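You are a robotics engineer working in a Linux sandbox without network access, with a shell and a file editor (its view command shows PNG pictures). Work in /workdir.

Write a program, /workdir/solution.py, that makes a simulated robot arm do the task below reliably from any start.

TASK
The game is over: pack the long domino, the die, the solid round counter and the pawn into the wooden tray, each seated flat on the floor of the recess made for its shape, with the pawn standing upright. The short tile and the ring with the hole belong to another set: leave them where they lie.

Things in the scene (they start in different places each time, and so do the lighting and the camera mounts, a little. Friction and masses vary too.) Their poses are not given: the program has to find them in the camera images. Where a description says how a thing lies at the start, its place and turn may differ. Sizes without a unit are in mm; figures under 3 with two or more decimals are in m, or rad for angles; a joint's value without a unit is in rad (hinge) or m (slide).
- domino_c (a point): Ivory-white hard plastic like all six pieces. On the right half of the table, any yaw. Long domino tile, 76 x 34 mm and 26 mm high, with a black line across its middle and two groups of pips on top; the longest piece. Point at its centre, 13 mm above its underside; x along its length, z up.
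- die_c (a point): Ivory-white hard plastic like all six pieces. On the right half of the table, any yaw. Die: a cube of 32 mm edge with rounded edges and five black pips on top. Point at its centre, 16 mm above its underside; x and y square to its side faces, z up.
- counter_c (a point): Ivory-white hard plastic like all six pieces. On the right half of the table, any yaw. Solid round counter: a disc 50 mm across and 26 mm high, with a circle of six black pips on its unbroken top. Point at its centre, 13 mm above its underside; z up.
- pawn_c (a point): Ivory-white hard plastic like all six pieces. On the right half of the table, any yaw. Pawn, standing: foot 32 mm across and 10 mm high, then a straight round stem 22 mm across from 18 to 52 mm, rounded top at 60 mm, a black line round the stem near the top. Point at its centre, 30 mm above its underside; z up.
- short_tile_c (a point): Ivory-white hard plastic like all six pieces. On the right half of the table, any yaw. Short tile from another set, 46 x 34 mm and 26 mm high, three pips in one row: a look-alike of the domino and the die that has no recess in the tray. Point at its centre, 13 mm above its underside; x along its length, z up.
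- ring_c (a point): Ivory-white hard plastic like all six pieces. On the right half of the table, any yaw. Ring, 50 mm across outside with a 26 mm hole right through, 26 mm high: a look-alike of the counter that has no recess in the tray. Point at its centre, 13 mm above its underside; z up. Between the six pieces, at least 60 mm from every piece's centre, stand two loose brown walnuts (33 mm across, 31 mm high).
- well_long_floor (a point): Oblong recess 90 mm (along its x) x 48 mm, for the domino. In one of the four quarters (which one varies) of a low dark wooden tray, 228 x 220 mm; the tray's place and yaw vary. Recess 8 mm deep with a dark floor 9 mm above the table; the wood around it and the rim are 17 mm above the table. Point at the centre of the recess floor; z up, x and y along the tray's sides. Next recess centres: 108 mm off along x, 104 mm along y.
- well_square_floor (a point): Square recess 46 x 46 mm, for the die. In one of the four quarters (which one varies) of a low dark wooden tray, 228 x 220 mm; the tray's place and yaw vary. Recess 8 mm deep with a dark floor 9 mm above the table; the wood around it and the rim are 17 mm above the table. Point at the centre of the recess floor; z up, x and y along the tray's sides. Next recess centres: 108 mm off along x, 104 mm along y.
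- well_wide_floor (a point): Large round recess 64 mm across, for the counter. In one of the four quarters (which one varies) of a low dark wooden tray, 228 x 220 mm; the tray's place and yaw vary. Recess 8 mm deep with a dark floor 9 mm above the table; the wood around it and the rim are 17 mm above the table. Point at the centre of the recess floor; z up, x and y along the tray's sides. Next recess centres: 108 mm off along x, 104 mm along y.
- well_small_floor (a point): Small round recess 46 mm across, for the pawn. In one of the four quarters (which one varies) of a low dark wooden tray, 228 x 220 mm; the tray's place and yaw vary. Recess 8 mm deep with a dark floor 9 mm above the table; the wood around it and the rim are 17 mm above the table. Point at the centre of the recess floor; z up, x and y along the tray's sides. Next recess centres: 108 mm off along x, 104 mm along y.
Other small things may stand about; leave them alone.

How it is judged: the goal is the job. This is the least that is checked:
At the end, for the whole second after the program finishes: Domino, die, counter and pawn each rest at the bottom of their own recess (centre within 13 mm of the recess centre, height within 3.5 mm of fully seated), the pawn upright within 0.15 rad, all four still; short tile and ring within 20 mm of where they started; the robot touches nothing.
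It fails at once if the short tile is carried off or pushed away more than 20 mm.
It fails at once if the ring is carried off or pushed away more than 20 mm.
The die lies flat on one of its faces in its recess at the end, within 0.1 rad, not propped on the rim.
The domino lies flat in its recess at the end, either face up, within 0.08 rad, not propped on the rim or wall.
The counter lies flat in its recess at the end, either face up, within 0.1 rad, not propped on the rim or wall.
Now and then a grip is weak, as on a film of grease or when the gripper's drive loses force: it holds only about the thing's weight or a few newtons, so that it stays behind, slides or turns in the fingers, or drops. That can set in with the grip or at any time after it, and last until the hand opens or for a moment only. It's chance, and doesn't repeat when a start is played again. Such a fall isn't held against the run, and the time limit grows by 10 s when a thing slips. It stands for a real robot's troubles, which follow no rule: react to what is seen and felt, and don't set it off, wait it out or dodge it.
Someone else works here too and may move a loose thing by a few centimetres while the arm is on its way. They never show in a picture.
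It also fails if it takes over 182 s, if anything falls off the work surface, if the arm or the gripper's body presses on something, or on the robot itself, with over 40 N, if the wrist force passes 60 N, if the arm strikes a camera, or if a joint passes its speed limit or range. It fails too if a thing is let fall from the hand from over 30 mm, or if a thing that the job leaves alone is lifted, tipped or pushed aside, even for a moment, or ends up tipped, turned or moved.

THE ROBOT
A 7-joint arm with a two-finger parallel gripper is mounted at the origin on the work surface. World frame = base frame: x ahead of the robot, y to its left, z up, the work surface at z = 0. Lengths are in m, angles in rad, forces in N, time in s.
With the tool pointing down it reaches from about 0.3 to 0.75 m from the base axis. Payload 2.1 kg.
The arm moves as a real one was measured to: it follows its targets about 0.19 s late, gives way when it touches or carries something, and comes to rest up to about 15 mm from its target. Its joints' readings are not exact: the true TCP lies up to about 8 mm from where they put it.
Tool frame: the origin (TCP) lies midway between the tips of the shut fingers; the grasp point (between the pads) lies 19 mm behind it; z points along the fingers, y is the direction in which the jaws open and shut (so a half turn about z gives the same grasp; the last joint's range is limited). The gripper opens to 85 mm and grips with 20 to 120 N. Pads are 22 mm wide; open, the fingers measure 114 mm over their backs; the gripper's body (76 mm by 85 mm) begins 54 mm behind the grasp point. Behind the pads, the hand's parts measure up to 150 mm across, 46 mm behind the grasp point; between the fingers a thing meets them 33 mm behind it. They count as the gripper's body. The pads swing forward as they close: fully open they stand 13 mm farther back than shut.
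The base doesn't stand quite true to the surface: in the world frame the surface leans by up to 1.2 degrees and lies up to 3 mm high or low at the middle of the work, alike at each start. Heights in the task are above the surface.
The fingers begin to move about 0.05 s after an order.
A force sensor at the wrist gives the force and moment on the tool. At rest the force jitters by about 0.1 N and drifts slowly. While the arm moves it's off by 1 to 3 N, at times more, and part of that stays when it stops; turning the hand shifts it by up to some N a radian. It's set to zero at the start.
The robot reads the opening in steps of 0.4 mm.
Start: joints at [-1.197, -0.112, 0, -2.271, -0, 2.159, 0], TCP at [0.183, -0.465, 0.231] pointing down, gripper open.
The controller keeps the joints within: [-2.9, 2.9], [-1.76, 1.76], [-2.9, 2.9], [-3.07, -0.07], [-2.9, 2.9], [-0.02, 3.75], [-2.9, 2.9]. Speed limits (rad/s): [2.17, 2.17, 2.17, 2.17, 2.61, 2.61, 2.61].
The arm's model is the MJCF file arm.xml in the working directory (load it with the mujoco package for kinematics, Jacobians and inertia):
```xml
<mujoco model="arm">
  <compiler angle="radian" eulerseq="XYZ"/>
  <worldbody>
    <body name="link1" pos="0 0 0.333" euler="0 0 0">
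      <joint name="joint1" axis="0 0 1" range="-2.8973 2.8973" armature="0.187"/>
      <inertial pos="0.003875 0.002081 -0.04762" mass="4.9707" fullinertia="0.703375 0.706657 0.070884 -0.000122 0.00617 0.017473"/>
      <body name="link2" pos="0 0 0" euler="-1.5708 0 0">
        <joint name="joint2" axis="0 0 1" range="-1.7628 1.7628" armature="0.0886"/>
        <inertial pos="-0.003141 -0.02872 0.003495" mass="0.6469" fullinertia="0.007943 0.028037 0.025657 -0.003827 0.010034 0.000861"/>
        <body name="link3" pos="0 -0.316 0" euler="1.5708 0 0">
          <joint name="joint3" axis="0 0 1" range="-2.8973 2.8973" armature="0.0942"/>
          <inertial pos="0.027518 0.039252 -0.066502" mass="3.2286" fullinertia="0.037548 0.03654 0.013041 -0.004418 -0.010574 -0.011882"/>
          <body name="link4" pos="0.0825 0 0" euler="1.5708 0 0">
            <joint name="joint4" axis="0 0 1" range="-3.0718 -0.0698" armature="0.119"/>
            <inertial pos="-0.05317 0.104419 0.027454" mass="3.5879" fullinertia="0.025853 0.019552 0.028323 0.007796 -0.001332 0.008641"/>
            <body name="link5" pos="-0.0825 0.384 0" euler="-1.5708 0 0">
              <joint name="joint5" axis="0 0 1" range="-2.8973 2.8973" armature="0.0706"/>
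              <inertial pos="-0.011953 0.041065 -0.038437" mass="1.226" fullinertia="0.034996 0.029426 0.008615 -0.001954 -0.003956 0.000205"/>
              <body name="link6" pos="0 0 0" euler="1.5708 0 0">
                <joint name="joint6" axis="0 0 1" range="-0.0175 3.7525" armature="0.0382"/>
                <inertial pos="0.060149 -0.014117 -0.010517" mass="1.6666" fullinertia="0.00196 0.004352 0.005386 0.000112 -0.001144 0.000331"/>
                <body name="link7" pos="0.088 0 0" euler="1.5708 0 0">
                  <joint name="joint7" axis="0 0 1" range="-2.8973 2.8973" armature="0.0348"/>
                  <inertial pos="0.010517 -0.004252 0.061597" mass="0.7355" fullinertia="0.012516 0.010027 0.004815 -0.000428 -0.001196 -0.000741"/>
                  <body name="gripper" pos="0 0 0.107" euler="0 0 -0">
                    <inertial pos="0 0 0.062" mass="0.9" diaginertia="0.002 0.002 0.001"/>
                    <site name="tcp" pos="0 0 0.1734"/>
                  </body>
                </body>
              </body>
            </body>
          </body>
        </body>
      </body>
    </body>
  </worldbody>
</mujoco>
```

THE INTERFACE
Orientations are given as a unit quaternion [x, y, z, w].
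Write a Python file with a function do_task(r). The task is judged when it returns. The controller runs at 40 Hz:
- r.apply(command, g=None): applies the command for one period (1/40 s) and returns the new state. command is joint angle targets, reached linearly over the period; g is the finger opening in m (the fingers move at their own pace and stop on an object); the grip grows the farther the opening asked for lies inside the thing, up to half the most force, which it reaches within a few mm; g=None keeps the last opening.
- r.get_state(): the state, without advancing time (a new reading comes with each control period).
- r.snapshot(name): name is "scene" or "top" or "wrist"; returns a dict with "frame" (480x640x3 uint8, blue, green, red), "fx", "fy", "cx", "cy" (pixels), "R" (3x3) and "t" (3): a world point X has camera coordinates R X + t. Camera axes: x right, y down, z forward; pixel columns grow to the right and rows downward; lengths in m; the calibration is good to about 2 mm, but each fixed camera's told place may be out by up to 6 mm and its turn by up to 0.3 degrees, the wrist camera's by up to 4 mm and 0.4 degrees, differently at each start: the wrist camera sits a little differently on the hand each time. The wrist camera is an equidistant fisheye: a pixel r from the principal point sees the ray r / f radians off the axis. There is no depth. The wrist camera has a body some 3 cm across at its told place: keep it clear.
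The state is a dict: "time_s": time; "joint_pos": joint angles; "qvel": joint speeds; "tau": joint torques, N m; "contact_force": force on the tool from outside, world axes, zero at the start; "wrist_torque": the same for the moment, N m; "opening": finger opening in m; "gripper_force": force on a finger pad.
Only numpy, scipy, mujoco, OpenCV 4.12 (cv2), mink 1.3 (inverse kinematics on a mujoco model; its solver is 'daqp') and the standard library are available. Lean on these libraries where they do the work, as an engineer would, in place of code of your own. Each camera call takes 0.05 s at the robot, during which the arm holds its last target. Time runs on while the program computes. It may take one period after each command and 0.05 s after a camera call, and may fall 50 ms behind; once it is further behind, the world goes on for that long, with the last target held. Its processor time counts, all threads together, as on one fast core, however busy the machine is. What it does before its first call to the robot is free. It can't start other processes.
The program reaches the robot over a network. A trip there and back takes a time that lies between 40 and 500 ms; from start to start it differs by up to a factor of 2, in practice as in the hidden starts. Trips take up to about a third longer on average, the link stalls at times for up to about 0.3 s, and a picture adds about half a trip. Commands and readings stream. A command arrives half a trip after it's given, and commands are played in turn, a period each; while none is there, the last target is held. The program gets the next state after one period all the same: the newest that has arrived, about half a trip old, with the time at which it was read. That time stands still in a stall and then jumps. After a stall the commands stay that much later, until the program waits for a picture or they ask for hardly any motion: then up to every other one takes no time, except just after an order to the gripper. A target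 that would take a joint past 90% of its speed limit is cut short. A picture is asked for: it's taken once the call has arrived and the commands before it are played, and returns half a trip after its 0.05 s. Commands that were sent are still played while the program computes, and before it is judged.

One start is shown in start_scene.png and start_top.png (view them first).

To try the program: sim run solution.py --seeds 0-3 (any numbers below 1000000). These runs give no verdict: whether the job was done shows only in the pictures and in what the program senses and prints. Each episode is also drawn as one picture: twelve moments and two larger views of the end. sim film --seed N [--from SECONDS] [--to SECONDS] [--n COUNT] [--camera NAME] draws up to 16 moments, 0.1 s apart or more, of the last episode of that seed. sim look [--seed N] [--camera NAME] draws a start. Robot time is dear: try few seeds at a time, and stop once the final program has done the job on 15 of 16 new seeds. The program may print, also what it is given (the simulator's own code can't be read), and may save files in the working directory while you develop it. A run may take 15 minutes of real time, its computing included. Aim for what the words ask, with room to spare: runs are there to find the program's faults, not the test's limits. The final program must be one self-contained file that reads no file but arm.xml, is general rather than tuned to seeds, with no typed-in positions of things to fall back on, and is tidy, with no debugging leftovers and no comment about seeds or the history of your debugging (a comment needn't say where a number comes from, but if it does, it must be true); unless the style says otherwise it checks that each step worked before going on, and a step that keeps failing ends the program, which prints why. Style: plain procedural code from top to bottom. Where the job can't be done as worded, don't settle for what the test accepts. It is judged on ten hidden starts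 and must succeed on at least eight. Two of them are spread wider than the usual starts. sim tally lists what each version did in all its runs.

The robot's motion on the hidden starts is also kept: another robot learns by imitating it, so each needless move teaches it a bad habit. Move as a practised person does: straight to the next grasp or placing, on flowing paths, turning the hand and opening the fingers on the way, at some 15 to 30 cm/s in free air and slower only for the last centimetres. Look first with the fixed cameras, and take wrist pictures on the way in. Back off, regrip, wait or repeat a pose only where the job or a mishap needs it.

View /workdir/start_scene.png

View /workdir/start_top.png

```bash
cd /workdir; ls -la; sim --help; sim run --help; sim look --help; sim film --help; nproc; python -V
```

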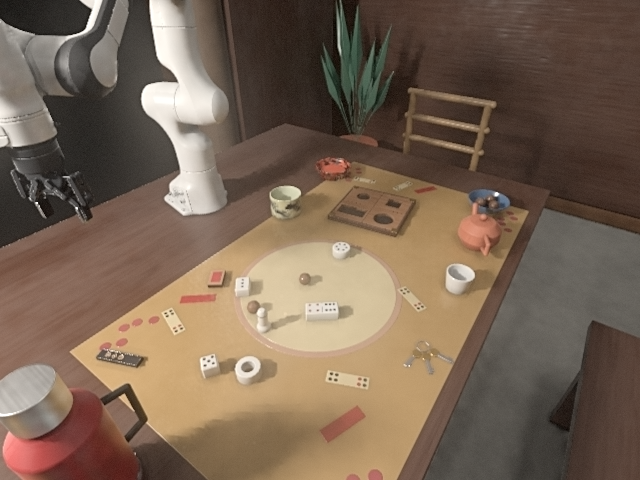

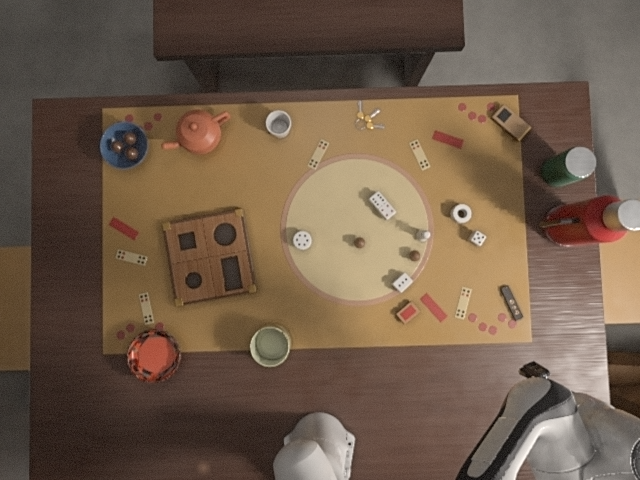

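```text
total 864
drwxr-xr-x  3 agent agent   4096 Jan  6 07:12 .
drwxr-xr-x 23 root  root    4096 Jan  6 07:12 ..
-rw-r--r--  1 agent agent   2535 Jan  1  1970 arm.xml
drwxr-xr-x  2 agent agent   4096 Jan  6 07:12 pics
-rw-r--r--  1 agent agent 412642 Jan  1  1970 start_scene.png
-rw-r--r--  1 agent agent 454401 Jan  1  1970 start_top.png
usage: sim [-h] {run,look,film,tally} ...

positional arguments:
  {run,look,film,tally}

options:
  -h, --help            show this help message and exit
usage: sim run [-h] [--seeds SEEDS] [--film] program

positional arguments:
  program

options:
  -h, --help     show this help message and exit
  --seeds SEEDS
  --film
usage: sim look [-h] [--seed SEED] [--camera CAMERA]

options:
  -h, --help       show this help message and exit
  --seed SEED
  --camera CAMERA
usage: sim film [-h] [--seed SEED] [--from START] [--to STOP] [--n N]
                [--camera CAMERA]

options:
  -h, --help       show this help message and exit
  --seed SEED
  --from START
  --to STOP
  --n N
  --camera CAMERA
4
Python 3.13.15
```

```bash
cd /workdir; ls pics; for s in 1 2 3; do sim look --seed $s; done; sim look --seed 1 --camera wrist; sim tally; ls pics
```

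```text
picture: /workdir/pics/look_1.png
picture: /workdir/pics/look_2.png
picture: /workdir/pics/look_3.png
picture: /workdir/pics/look_4.png
no runs yet
look_1.png
look_2.png
look_3.png
look_4.png
```

View /workdir/pics/look_1.png

View /workdir/pics/look_2.png

View /workdir/pics/look_4.png

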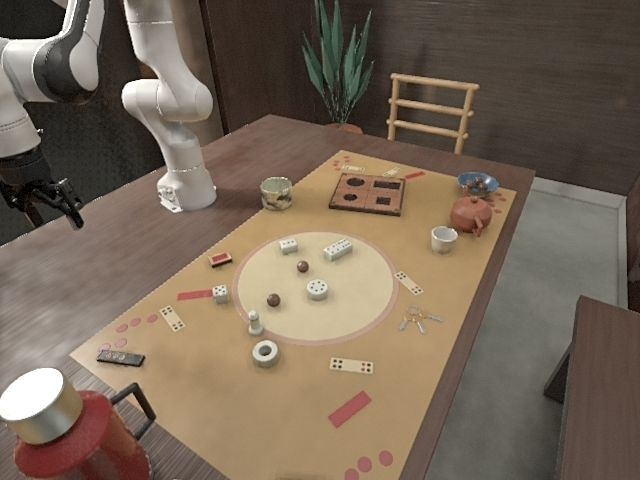

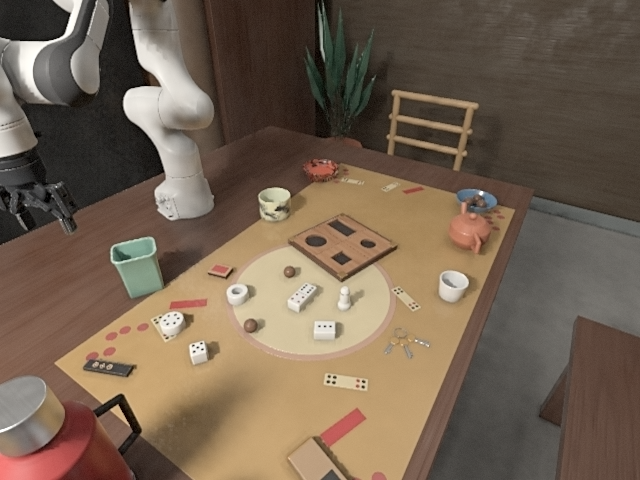

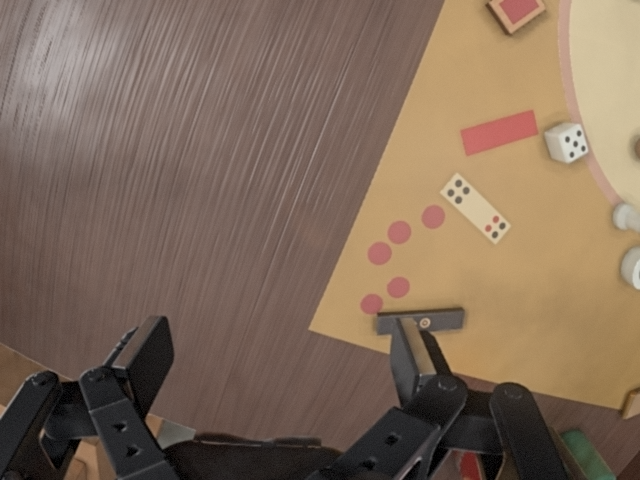

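```bash
cd /workdir; mkdir -p data dev; cat > dev/cap.py <<'E'
import pickle, time, numpy as np, os
def do_task(r):
    d={'s0':r.get_state()}
    for n in ('top','scene','wrist'):
        d[n]=r.snapshot(n); print(n, r.get_state()['time_s'])
    k=len([f for f in os.listdir('data') if f.startswith('cap')])
    pickle.dump(d,open(f'data/cap{k:02d}_{os.getpid()}.pkl','wb'))
    if k<2: print(d['s0'], {n:{a:b for a,b in d[n].items() if a!='frame'} for n in ('top','scene','wrist')})
E
time sim run dev/cap.py --seeds 0-11; ls data pics
```

```text
seed 0: ran (2.28 s)
  peaks (forces smoothed over 0.04 s; joint_speed as a share of its limit): {'wrist_N': 0.05, 'joint_speed': 0.0}
  printed:
    top 0.225
    scene 0.55
    wrist 0.8583
seed 1: ran (2.58 s)
  peaks (forces smoothed over 0.04 s; joint_speed as a share of its limit): {'wrist_N': 0.05, 'joint_speed': 0.0}
  printed:
    top 0.3083
    scene 0.7
    wrist 1.1
    {'time_s': 0.0, 'joint_pos': array([-1.19699992e+00, -1.12556982e-01,  2.52784267e-07, -2.27316041e+00,
            2.73778843e-07,  2.15905322e+00, -7.34348503e-07]), 'qvel': array([-0.00146267,  0.00056477,  0.00174734,  0.00166588,  0.00103501,
            0.00160287,  0.00072621]), 'tau': array([  0.29337488, -26.11507551,   0.21052056,  22.70295452,
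             0.59144889,   2.50065704,   0.03498697]), 'contact_force': array([0., 0., 0.]), 'wrist_torque': array([ 0.00375521, -0.00859176,  0.00254196]), 'gripper_force': 0.0, 'opening': 0.085248} {'top': {'fx': 442.6854458601493, 'fy': 442.6854458601493, 'cx': 314.67643873783476, 'cy': 241.86676087627689, 'R': array([[ 0.01460846, -0.99946605,  0.02922671],
           [-0.99847014, -0.0161404 , -0.05288549],
           [ 0.05332898, -0.02840942, -0.99817279]]), 't': array([-0.0349729 ,  0.52143782,  1.16641096])}, 'scene': {'fx': 377.80993390612747, 'fy': 377.80993390612747, 'cx': 324.2617433435413, 'cy': 240.89234098723887, 'R': array([[ 0.85202293,  0.52283637, -0.02643954],
           [ 0.30212167, -0.53233222, -0.79078752],
           [-0.4275271 ,  0.66578114, -0.61151946]]), 't': array([-0.43971427, -0.14135824,  1.28183133])}, 'wrist': {'fx': 402.76441385328866, 'fy': 402.76441385328866, 'cx': 316.3872013540007, 'cy': 237.95260796256835, 'R': array([[ 9.30612874e-01,  3.66004271e-01, -7.42931820e-04],
           [ 3.47568225e-01, -8.83097101e-01,  3.15175884e-01],
           [ 1.14699639e-01, -2.93564955e-01, -9.49032987e-01]]), 't': array([-0.01381099, -0.51387895,  0.22231024])}}
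seed 2: ran (2.91 s)
  peaks (forces smoothed over 0.04 s; joint_speed as a share of its limit): {'wrist_N': 0.05, 'joint_speed': 0.0}
  printed:
    top 0.35
    scene 0.8917
    wrist 1.4417
seed 3: ran (2.4 s)
  peaks (forces smoothed over 0.04 s; joint_speed as a share of its limit): {'wrist_N': 0.05, 'joint_speed': 0.0}
  printed:
    top 0.2667
    scene 0.6
    wrist 0.9833
    {'time_s': 0.0, 'joint_pos': array([-1.19699940e+00, -1.12557183e-01, -2.39291264e-07, -2.27315932e+00,
            2.13603192e-06,  2.15905250e+00,  6.24080727e-07]), 'qvel': array([ 1.46281196e-04,  1.56932097e-03, -4.03829315e-04, -6.27229109e-04,
            1.09562580e-05, -7.00700732e-04, -1.41683591e-05]), 'tau': array([  0.30138874, -26.11963449,   0.20148818,  22.68331481,
             0.5854784 ,   2.50311112,   0.0369254 ]), 'contact_force': array([0., 0., 0.]), 'wrist_torque': array([-0.00249926, -0.00347442, -0.00531299]), 'gripper_force': 0.0, 'opening': 0.085248} {'top': {'fx': 442.6854458601493, 'fy': 442.6854458601493, 'cx': 314.67643873783476, 'cy': 241.86676087627689, 'R': array([[ 0.01491242, -0.99988779, -0.00142643],
           [-0.99983293, -0.01489649, -0.01059305],
           [ 0.01057061,  0.00158416, -0.99994287]]), 't': array([-0.03091637,  0.49856792,  1.22172748])}, 'scene': {'fx': 377.80993390612747, 'fy': 377.80993390612747, 'cx': 324.2617433435413, 'cy': 240.89234098723887, 'R': array([[ 0.83796601,  0.54554846, -0.01377832],
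           [ 0.30989397, -0.49647789, -0.81084859],
           [-0.44919782,  0.67519374, -0.58509378]]), 't': array([-0.42603596, -0.11390405,  1.28761017])}, 'wrist': {'fx': 402.76441385328866, 'fy': 402.76441385328866, 'cx': 316.3872013540007, 'cy': 237.95260796256835, 'R': array([[ 9.30612853e-01,  3.66004326e-01, -7.42909653e-04],
           [ 3.47568255e-01, -8.83097041e-01,  3.15176021e-01],
           [ 1.14699726e-01, -2.93565068e-01, -9.49032941e-01]]), 't': array([-0.01381129, -0.51387566,  0.22231507])}}
seed 4: ran (2.43 s)
  peaks (forces smoothed over 0.04 s; joint_speed as a share of its limit): {'wrist_N': 0.05, 'joint_speed': 0.0}
  printed:
    top 0.275
    scene 0.7083
    wrist 1.0417
seed 5: ran (2.63 s)
  peaks (forces smoothed over 0.04 s; joint_speed as a share of its limit): {'wrist_N': 0.05, 'joint_speed': 0.0}
  printed:
    top 0.425
    scene 0.85
    wrist 1.2167
seed 6: ran (2.99 s)
  peaks (forces smoothed over 0.04 s; joint_speed as a share of its limit): {'wrist_N': 0.05, 'joint_speed': 0.0}
  printed:
    top 0.3417
    scene 0.9333
    wrist 1.525
seed 7: ran (2.33 s)
  peaks (forces smoothed over 0.04 s; joint_speed as a share of its limit): {'wrist_N': 0.05, 'joint_speed': 0.0}
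  printed:
    top 0.2583
    scene 0.6
    wrist 0.9333
seed 8: ran (3.07 s)
  peaks (forces smoothed over 0.04 s; joint_speed as a share of its limit): {'wrist_N': 0.05, 'joint_speed': 0.0}
  printed:
    top 0.4083
    scene 0.9917
    wrist 1.6167
seed 9: ran (2.42 s)
  peaks (forces smoothed over 0.04 s; joint_speed as a share of its limit): {'wrist_N': 0.05, 'joint_speed': 0.0}
  printed:
    top 0.2917
    scene 0.65
    wrist 1.0083
seed 10: ran (2.55 s)
  peaks (forces smoothed over 0.04 s; joint_speed as a share of its limit): {'wrist_N': 0.05, 'joint_speed': 0.0}
  printed:
    top 0.2583
    scene 0.65
    wrist 1.1417
seed 11: ran (2.54 s)
  peaks (forces smoothed over 0.04 s; joint_speed as a share of its limit): {'wrist_N': 0.05, 'joint_speed': 0.0}
  printed:
    top 0.2917
    scene 0.7667
    wrist 1.1333
12 run
data:
cap00_1097.pkl
cap01_1102.pkl
cap02_1100.pkl
cap03_1096.pkl
cap04_1617.pkl
cap05_1620.pkl
cap06_1623.pkl
cap07_1626.pkl
cap08_2140.pkl
cap09_2137.pkl
cap10_2143.pkl
cap11_2146.pkl

pics:
look_1.png
look_2.png
look_3.png
look_4.png

real	0m21.343s
user	0m0.034s
sys	0m0.008s
```

```bash
cd /workdir; cat > dev/sheet.py <<'E'
import pickle,glob,cv2,numpy as np,mujoco
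fs=sorted(glob.glob('data/cap*.pkl')); D=[pickle.load(open(f,'rb')) for f in fs]
for k in range(2):
    ims=[cv2.resize(d['top']['frame'][70:400,70:570],None,fx=1.6,fy=1.6,interpolation=cv2.INTER_CUBIC) for d in D[6*k:6*k+6]]
    cv2.imwrite(f'pics/tops{k}.png',np.vstack([np.hstack(ims[2*i:2*i+2]) for i in range(3)]))
m=mujoco.MjModel.from_xml_path('arm.xml');dd=mujoco.MjData(m)
np.set_printoptions(precision=4,suppress=True)
for d in D[:4]:
    dd.qpos[:]=d['s0']['joint_pos'];mujoco.mj_kinematics(m,dd)
    p=dd.site_xpos[0];R=dd.site_xmat[0].reshape(3,3);w=d['wrist']
    print(p,R.T@(-w['R'].T@w['t']-p),'\n',R.T@w['R'].T)
    for n in('top','scene'):print(n,-d[n]['R'].T@d[n]['t'])
print(R)
E
python dev/sheet.py
```

View /workdir/pics/tops0.png

View /workdir/pics/tops1.png

```text
[ 0.1822 -0.4646  0.2307] [-0.0817 -0.0145 -0.1421] 
 [[-0.0009  0.9485  0.3166]
 [-1.     -0.0011  0.0004]
 [ 0.0008 -0.3166  0.9485]]
top [0.4589 0.0066 1.1929]
scene [ 0.9654 -0.6988  0.6605]
[ 0.1822 -0.4646  0.2307] [-0.0817 -0.0145 -0.1421] 
 [[-0.0009  0.9485  0.3166]
 [-1.     -0.0011  0.0004]
 [ 0.0008 -0.3166  0.9485]]
top [ 0.486  -0.0254  1.2269]
scene [ 0.9707 -0.6935  0.6551]
[ 0.1822 -0.4646  0.2307] [-0.0817 -0.0145 -0.1421] 
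 [[-0.0009  0.9485  0.3166]
 [-1.     -0.0011  0.0004]
 [ 0.0008 -0.3166  0.9485]]
top [ 0.4568 -0.0221  1.1943]
scene [ 0.9537 -0.6933  0.6546]
[ 0.1822 -0.4646  0.2307] [-0.0817 -0.0145 -0.1421] 
 [[-0.0009  0.9485  0.3166]
 [-1.     -0.0011  0.0004]
 [ 0.0008 -0.3166  0.9485]]
top [ 0.4598 -0.014   1.2111]
scene [ 0.9812 -0.7195  0.6599]
[[ 0.3652 -0.9309 -0.0006]
 [-0.9309 -0.3652  0.0014]
 [-0.0016 -0.     -1.    ]]
```

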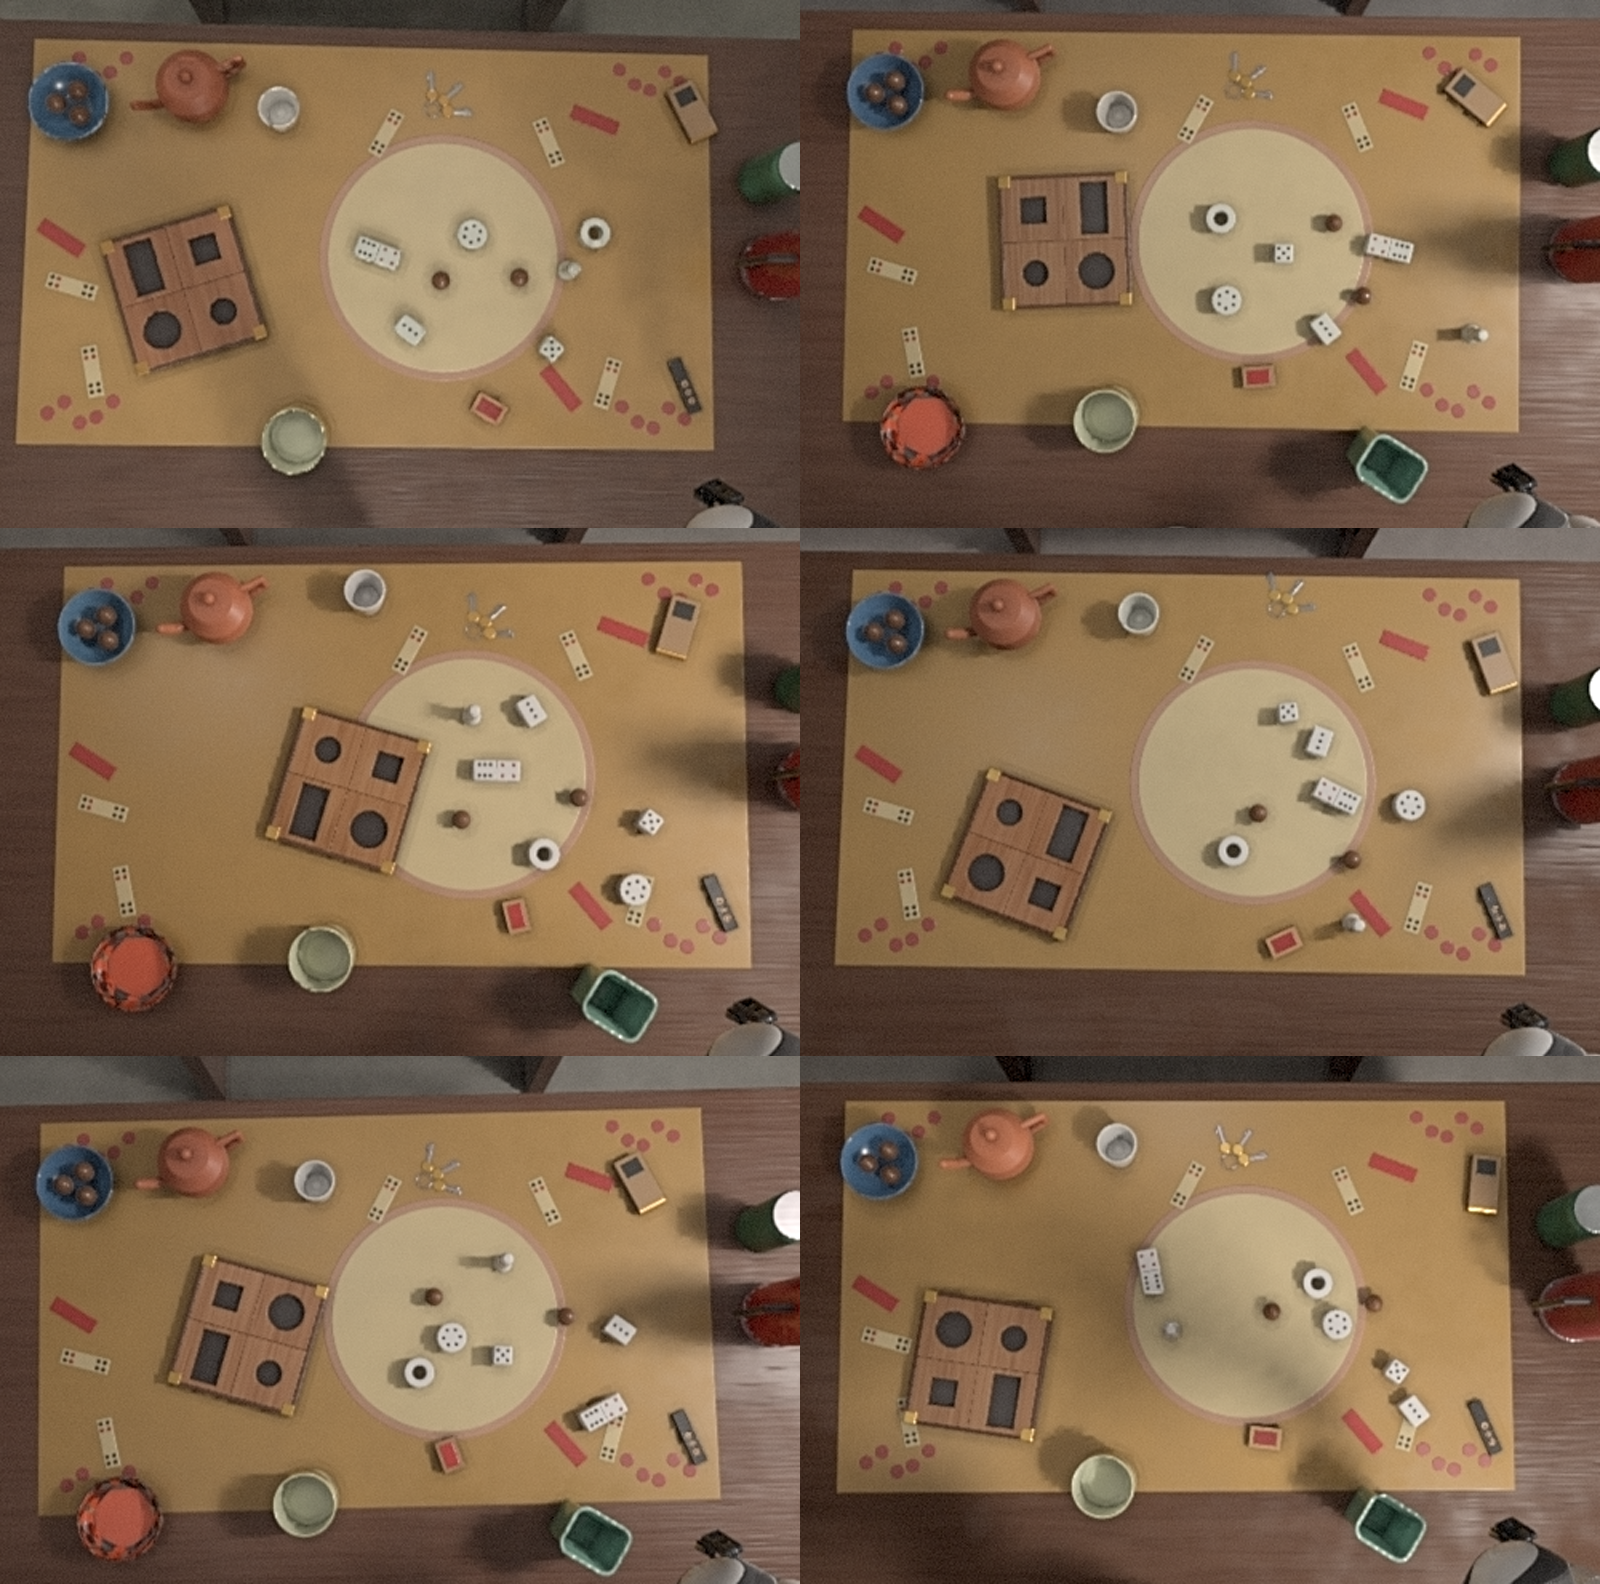

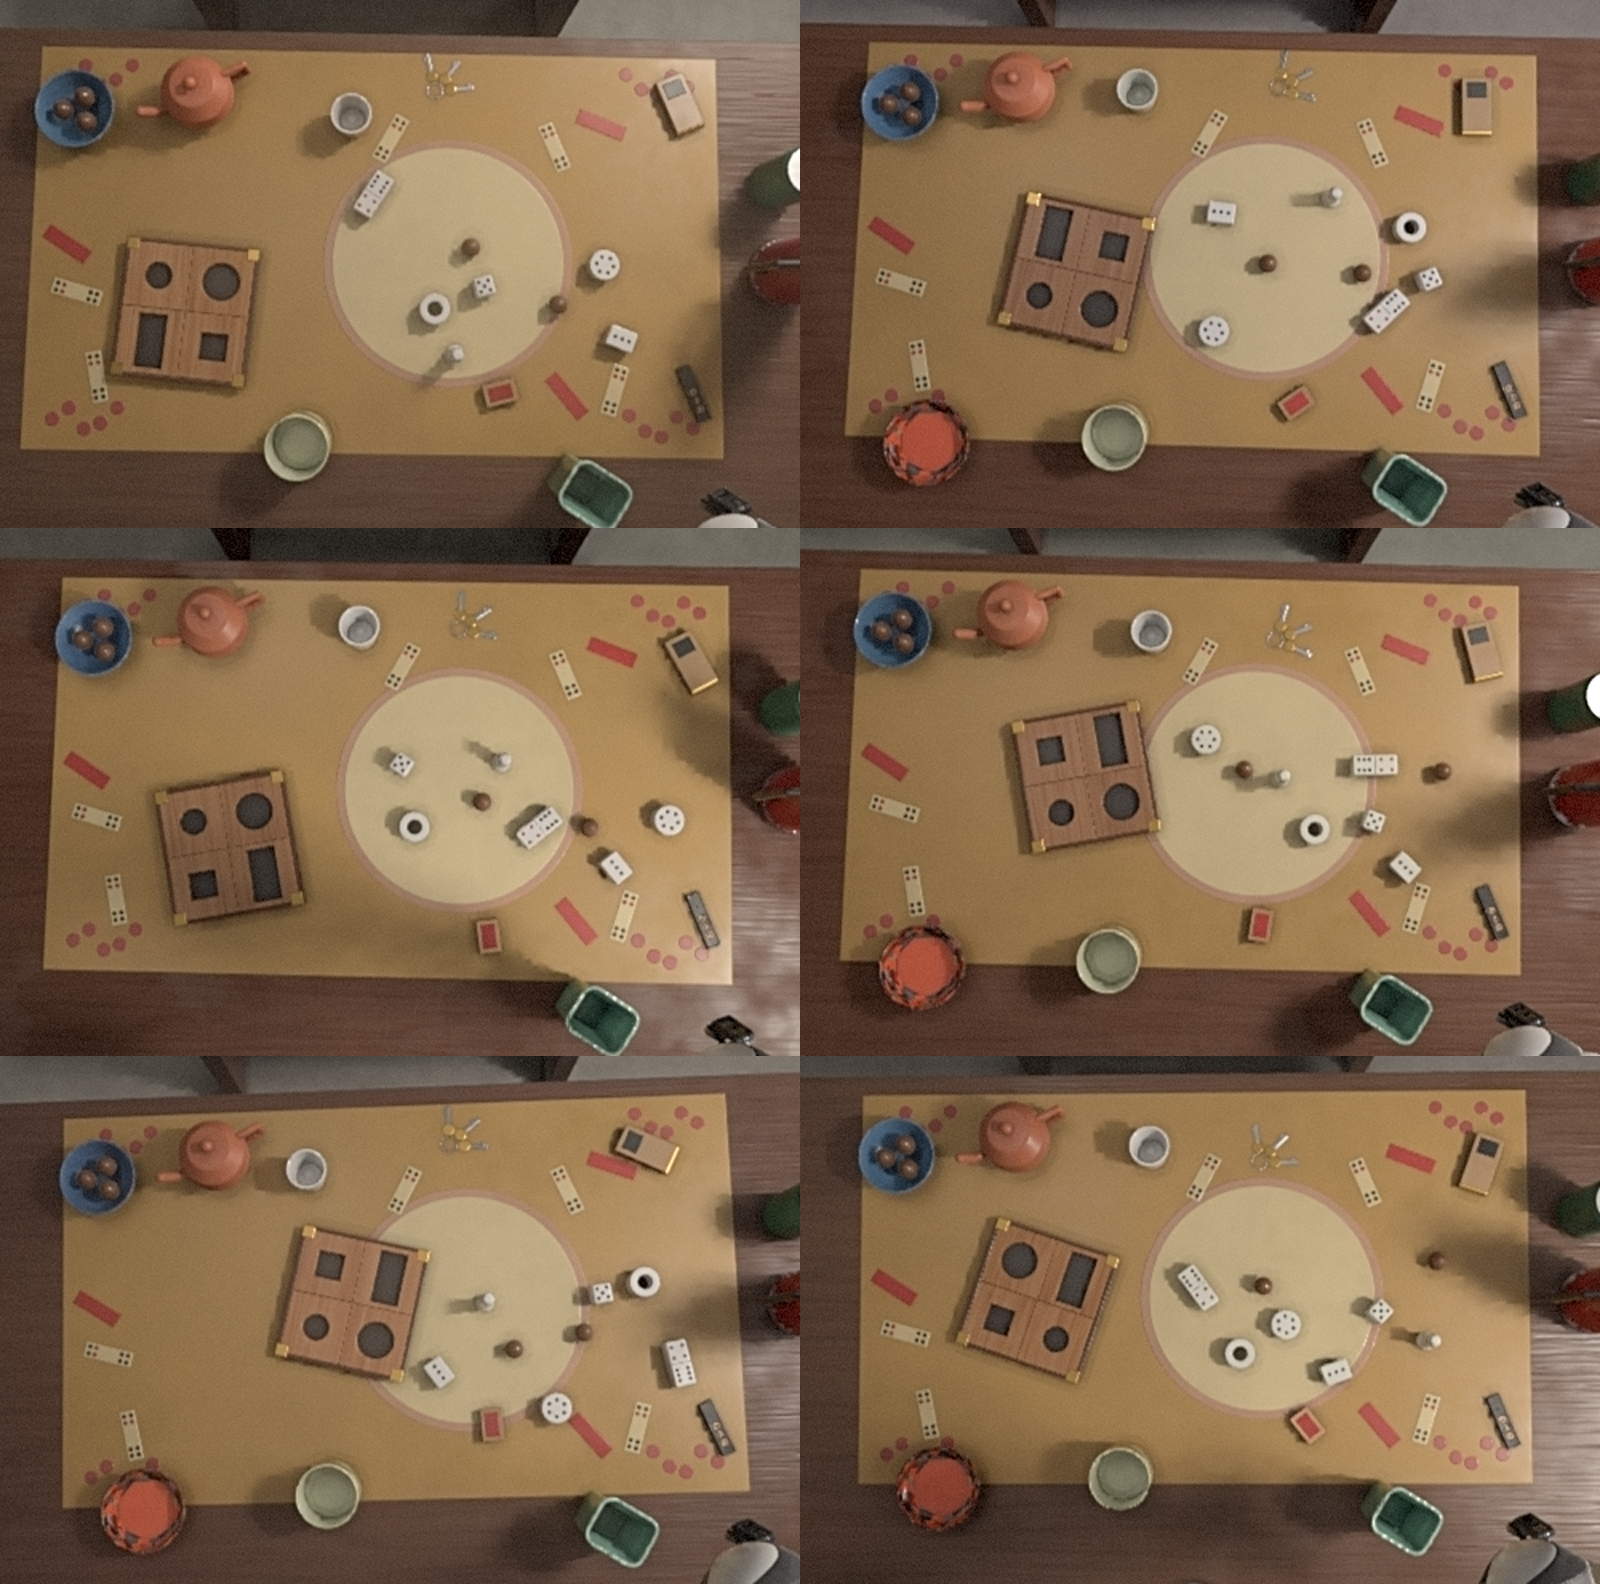

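```bash
cd /workdir; cat > dev/col.py <<'E'
import pickle,glob,cv2,numpy as np
fs=sorted(glob.glob('data/cap*.pkl')); D=[pickle.load(open(f,'rb')) for f in fs]
rows=[]
for k in (0,5,8):
    f=D[k]['top']['frame'][130:350,130:540]
    g=cv2.GaussianBlur(f,(0,0),0.7).astype(np.float32)+1
    w=np.clip((g.min(2)/g.max(2)-0.4)/0.6*255,0,255).astype(np.uint8)
    rows.append(cv2.resize(np.hstack([f,cv2.applyColorMap(w,cv2.COLORMAP_JET)]),None,fx=2.3,fy=2.3,interpolation=cv2.INTER_CUBIC))
cv2.imwrite('pics/a.png',np.vstack(rows))
E
python dev/col.py
```

View /workdir/pics/a.png

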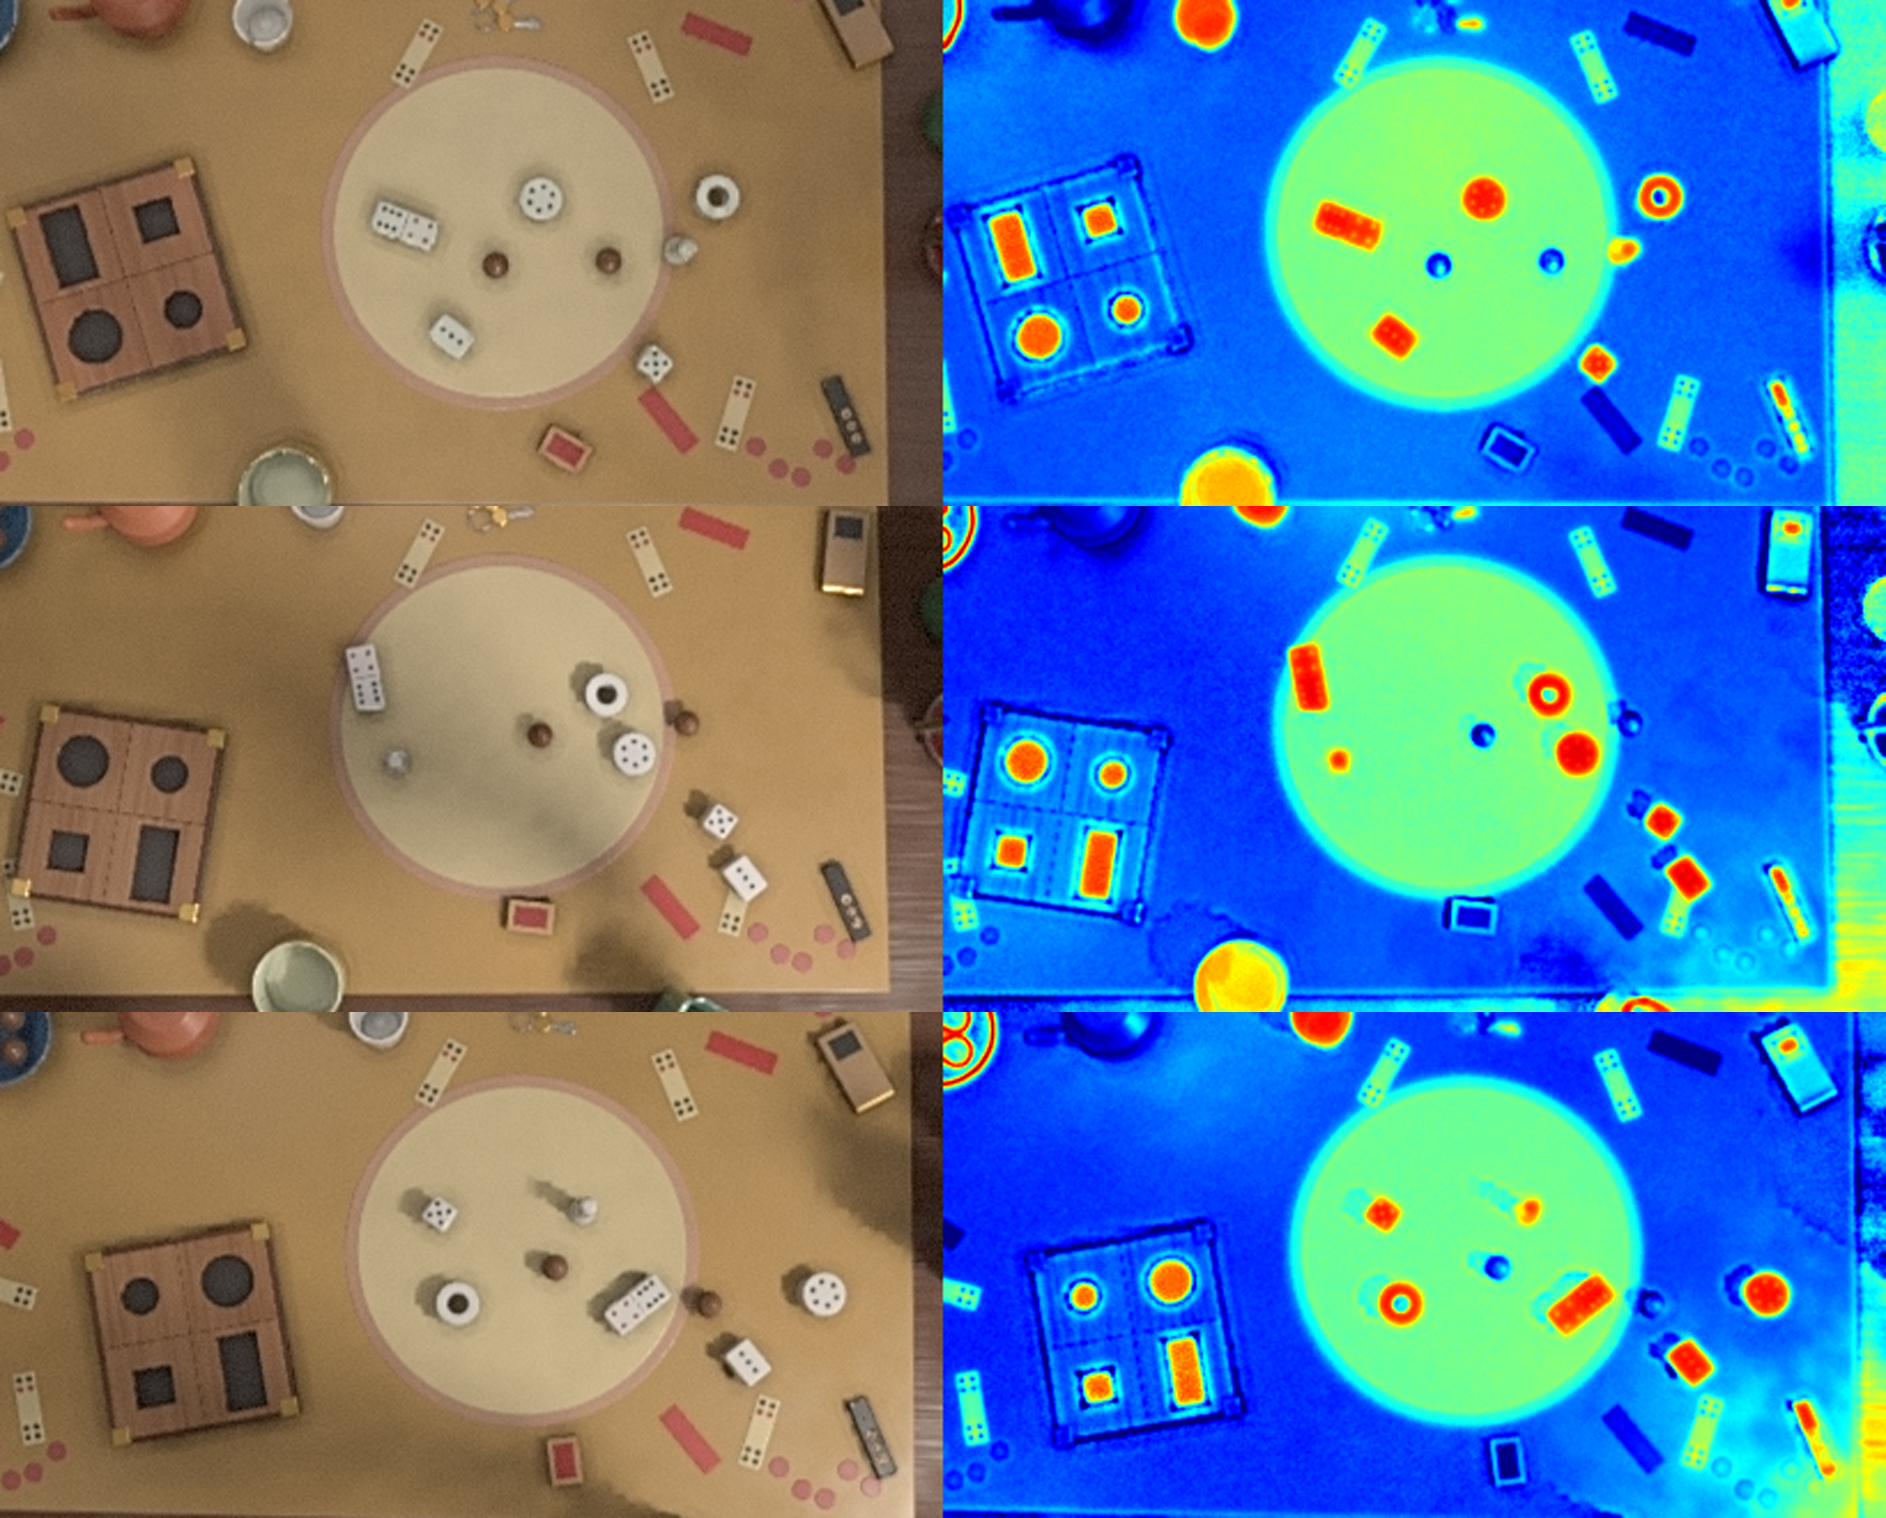

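```bash
cd /workdir; cat > dev/explore.py <<'E'
import pickle, time, numpy as np, os, mujoco, mink, cv2
m=mujoco.MjModel.from_xml_path('arm.xml'); cfg=mink.Configuration(m); dd=mujoco.MjData(m)
task=mink.FrameTask('tcp','site',1.0,1.0); post=mink.PostureTask(m,cost=[0,0,0.05,0,0,0,0]); post.set_target(np.zeros(7))
def Rz(a): return np.array([[np.cos(a),np.sin(a),0],[np.sin(a),-np.cos(a),0],[0,0,-1]])
def ik(p,a):
    task.set_target(mink.SE3.from_rotation_and_translation(mink.SO3.from_matrix(Rz(a)),p))
    for i in range(2): cfg.integrate_inplace(mink.solve_ik(cfg,[task,post],1.0,'daqp',damping=1e-6),1.0)
    return cfg.q.copy()
def fk(q):
    dd.qpos[:]=q;mujoco.mj_kinematics(m,dd);return dd.site_xpos[0].copy()
def do_task(r):
    s=r.get_state(); cfg.update(s['joint_pos']); log=[];pics=[]
    def snap(n):
        p=r.snapshot(n); pics.append((n,len(log),p,r.get_state())); return p
    top=snap('top')
    g=cv2.GaussianBlur(top['frame'],(0,0),0.7).astype(np.float32)+1
    n,lab,st,c=cv2.connectedComponentsWithStats(((g.min(2)/g.max(2)>0.8)).astype(np.uint8))
    P=[];W=[]
    for i in range(1,n):
        d=top['R'].T@np.array([(c[i,0]-top['cx'])/top['fx'],(c[i,1]-top['cy'])/top['fy'],1]);o=-top['R'].T@top['t'];X=o+d*(0.02-o[2])/d[2]
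        if 25<st[i,4]<600 and .3<X[0]<.68 and -.46<X[1]<.45:
            (P if np.median(g[lab==i])>105 else W).append(X)
    print(np.round(P,3),np.round(W,3))
    cur=[fk(s['joint_pos']),-1.197]
    def step(p,a,g=None):
        q=ik(p,a); s=r.apply(q,g); log.append((q,np.r_[p,a],s,g)); return s
    def move(p,a,v=0.25,g=None):
        p=np.array(p,float);T=max(1.6*np.linalg.norm(p-cur[0])/v,abs(a-cur[1])*1.5/1.2,.4);N=int(T*40)
        for i in range(1,N+1):
            u=i/N;u=u*u*(3-2*u); step(cur[0]+u*(p-cur[0]),cur[1]+u*(a-cur[1]),g)
        cur[:]=[p,a]
    def hold(T,g=None):
        for i in range(int(T*40)): step(*cur,g)
    P.sort(key=lambda X:X[1]); rng=np.random.default_rng(0)
    for X in P[:6]:
        a=rng.uniform(-1.3,1.3)
        move([X[0],X[1],.14],a,g=rng.choice([.05,.07])); snap('wrist'); hold(.7); 
        move([X[0],X[1],.085],a,v=.1); hold(.7); snap('wrist'); 
        move([X[0],X[1],.12],a,v=.15)
    W=[X for X in W if X[1]>-.1]
    for X in W[:4]:
        a=rng.uniform(-1.3,1.3)
        move([X[0],X[1],.12],a,g=.035); hold(.7); snap('wrist'); move([X[0],X[1],.06],a,v=.1); hold(.7); snap('wrist')
    C=np.mean(W,0)
    move([C[0],C[1],.045],a,g=0); hold(1); snap('wrist'); snap('top'); snap('scene')
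    f0=log[-1][2]['contact_force'][2]
    for i in range(400):
        cur[0]=cur[0]-[0,0,.01/40]; s=step(*cur)
        if s['contact_force'][2]-f0>10: break
    hold(.8);snap('wrist'); move([C[0],C[1],.1],a); hold(.5)
    pickle.dump((log,pics),open(f'data/ex_{os.getpid()}.pkl','wb')); print(os.getpid())
E
time sim run dev/explore.py --seeds 0-1
```

```text
seed 0: ran (63.03 s, 0.08 s of it while the program computed)
  peaks (forces smoothed over 0.04 s; joint_speed as a share of its limit): {'wrist_N': 12.84, 'joint_speed': 0.52}
  printed:
    [[ 0.677 -0.178  0.02 ]
     [ 0.628 -0.232  0.02 ]
     [ 0.536 -0.261  0.02 ]
     [ 0.522 -0.384  0.02 ]
     [ 0.442 -0.087  0.02 ]
     [ 0.324 -0.295  0.02 ]] [[0.502 0.29  0.02 ]
     [0.468 0.192 0.02 ]
     [0.401 0.326 0.02 ]
     [0.366 0.228 0.02 ]]
    2731
seed 1: ran (65.27 s, 0.05 s of it while the program computed)
  peaks (forces smoothed over 0.04 s; joint_speed as a share of its limit): {'wrist_N': 14.09, 'joint_speed': 0.46}
  printed:
    [[ 0.593 -0.159  0.02 ]
     [ 0.599 -0.366  0.02 ]
     [ 0.559 -0.002  0.02 ]
     [ 0.534 -0.325  0.02 ]
     [ 0.432 -0.057  0.02 ]
     [ 0.404 -0.293  0.02 ]] [[0.56  0.282 0.02 ]
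     [0.528 0.38  0.02 ]
     [0.458 0.249 0.02 ]
     [0.426 0.347 0.02 ]]
    2732
seed 0 drawn, picture: /workdir/pics/film_14_0.png
seed 1 drawn, picture: /workdir/pics/film_14_1.png
2 run

real	1m21.375s
user	0m0.037s
sys	0m0.004s
```

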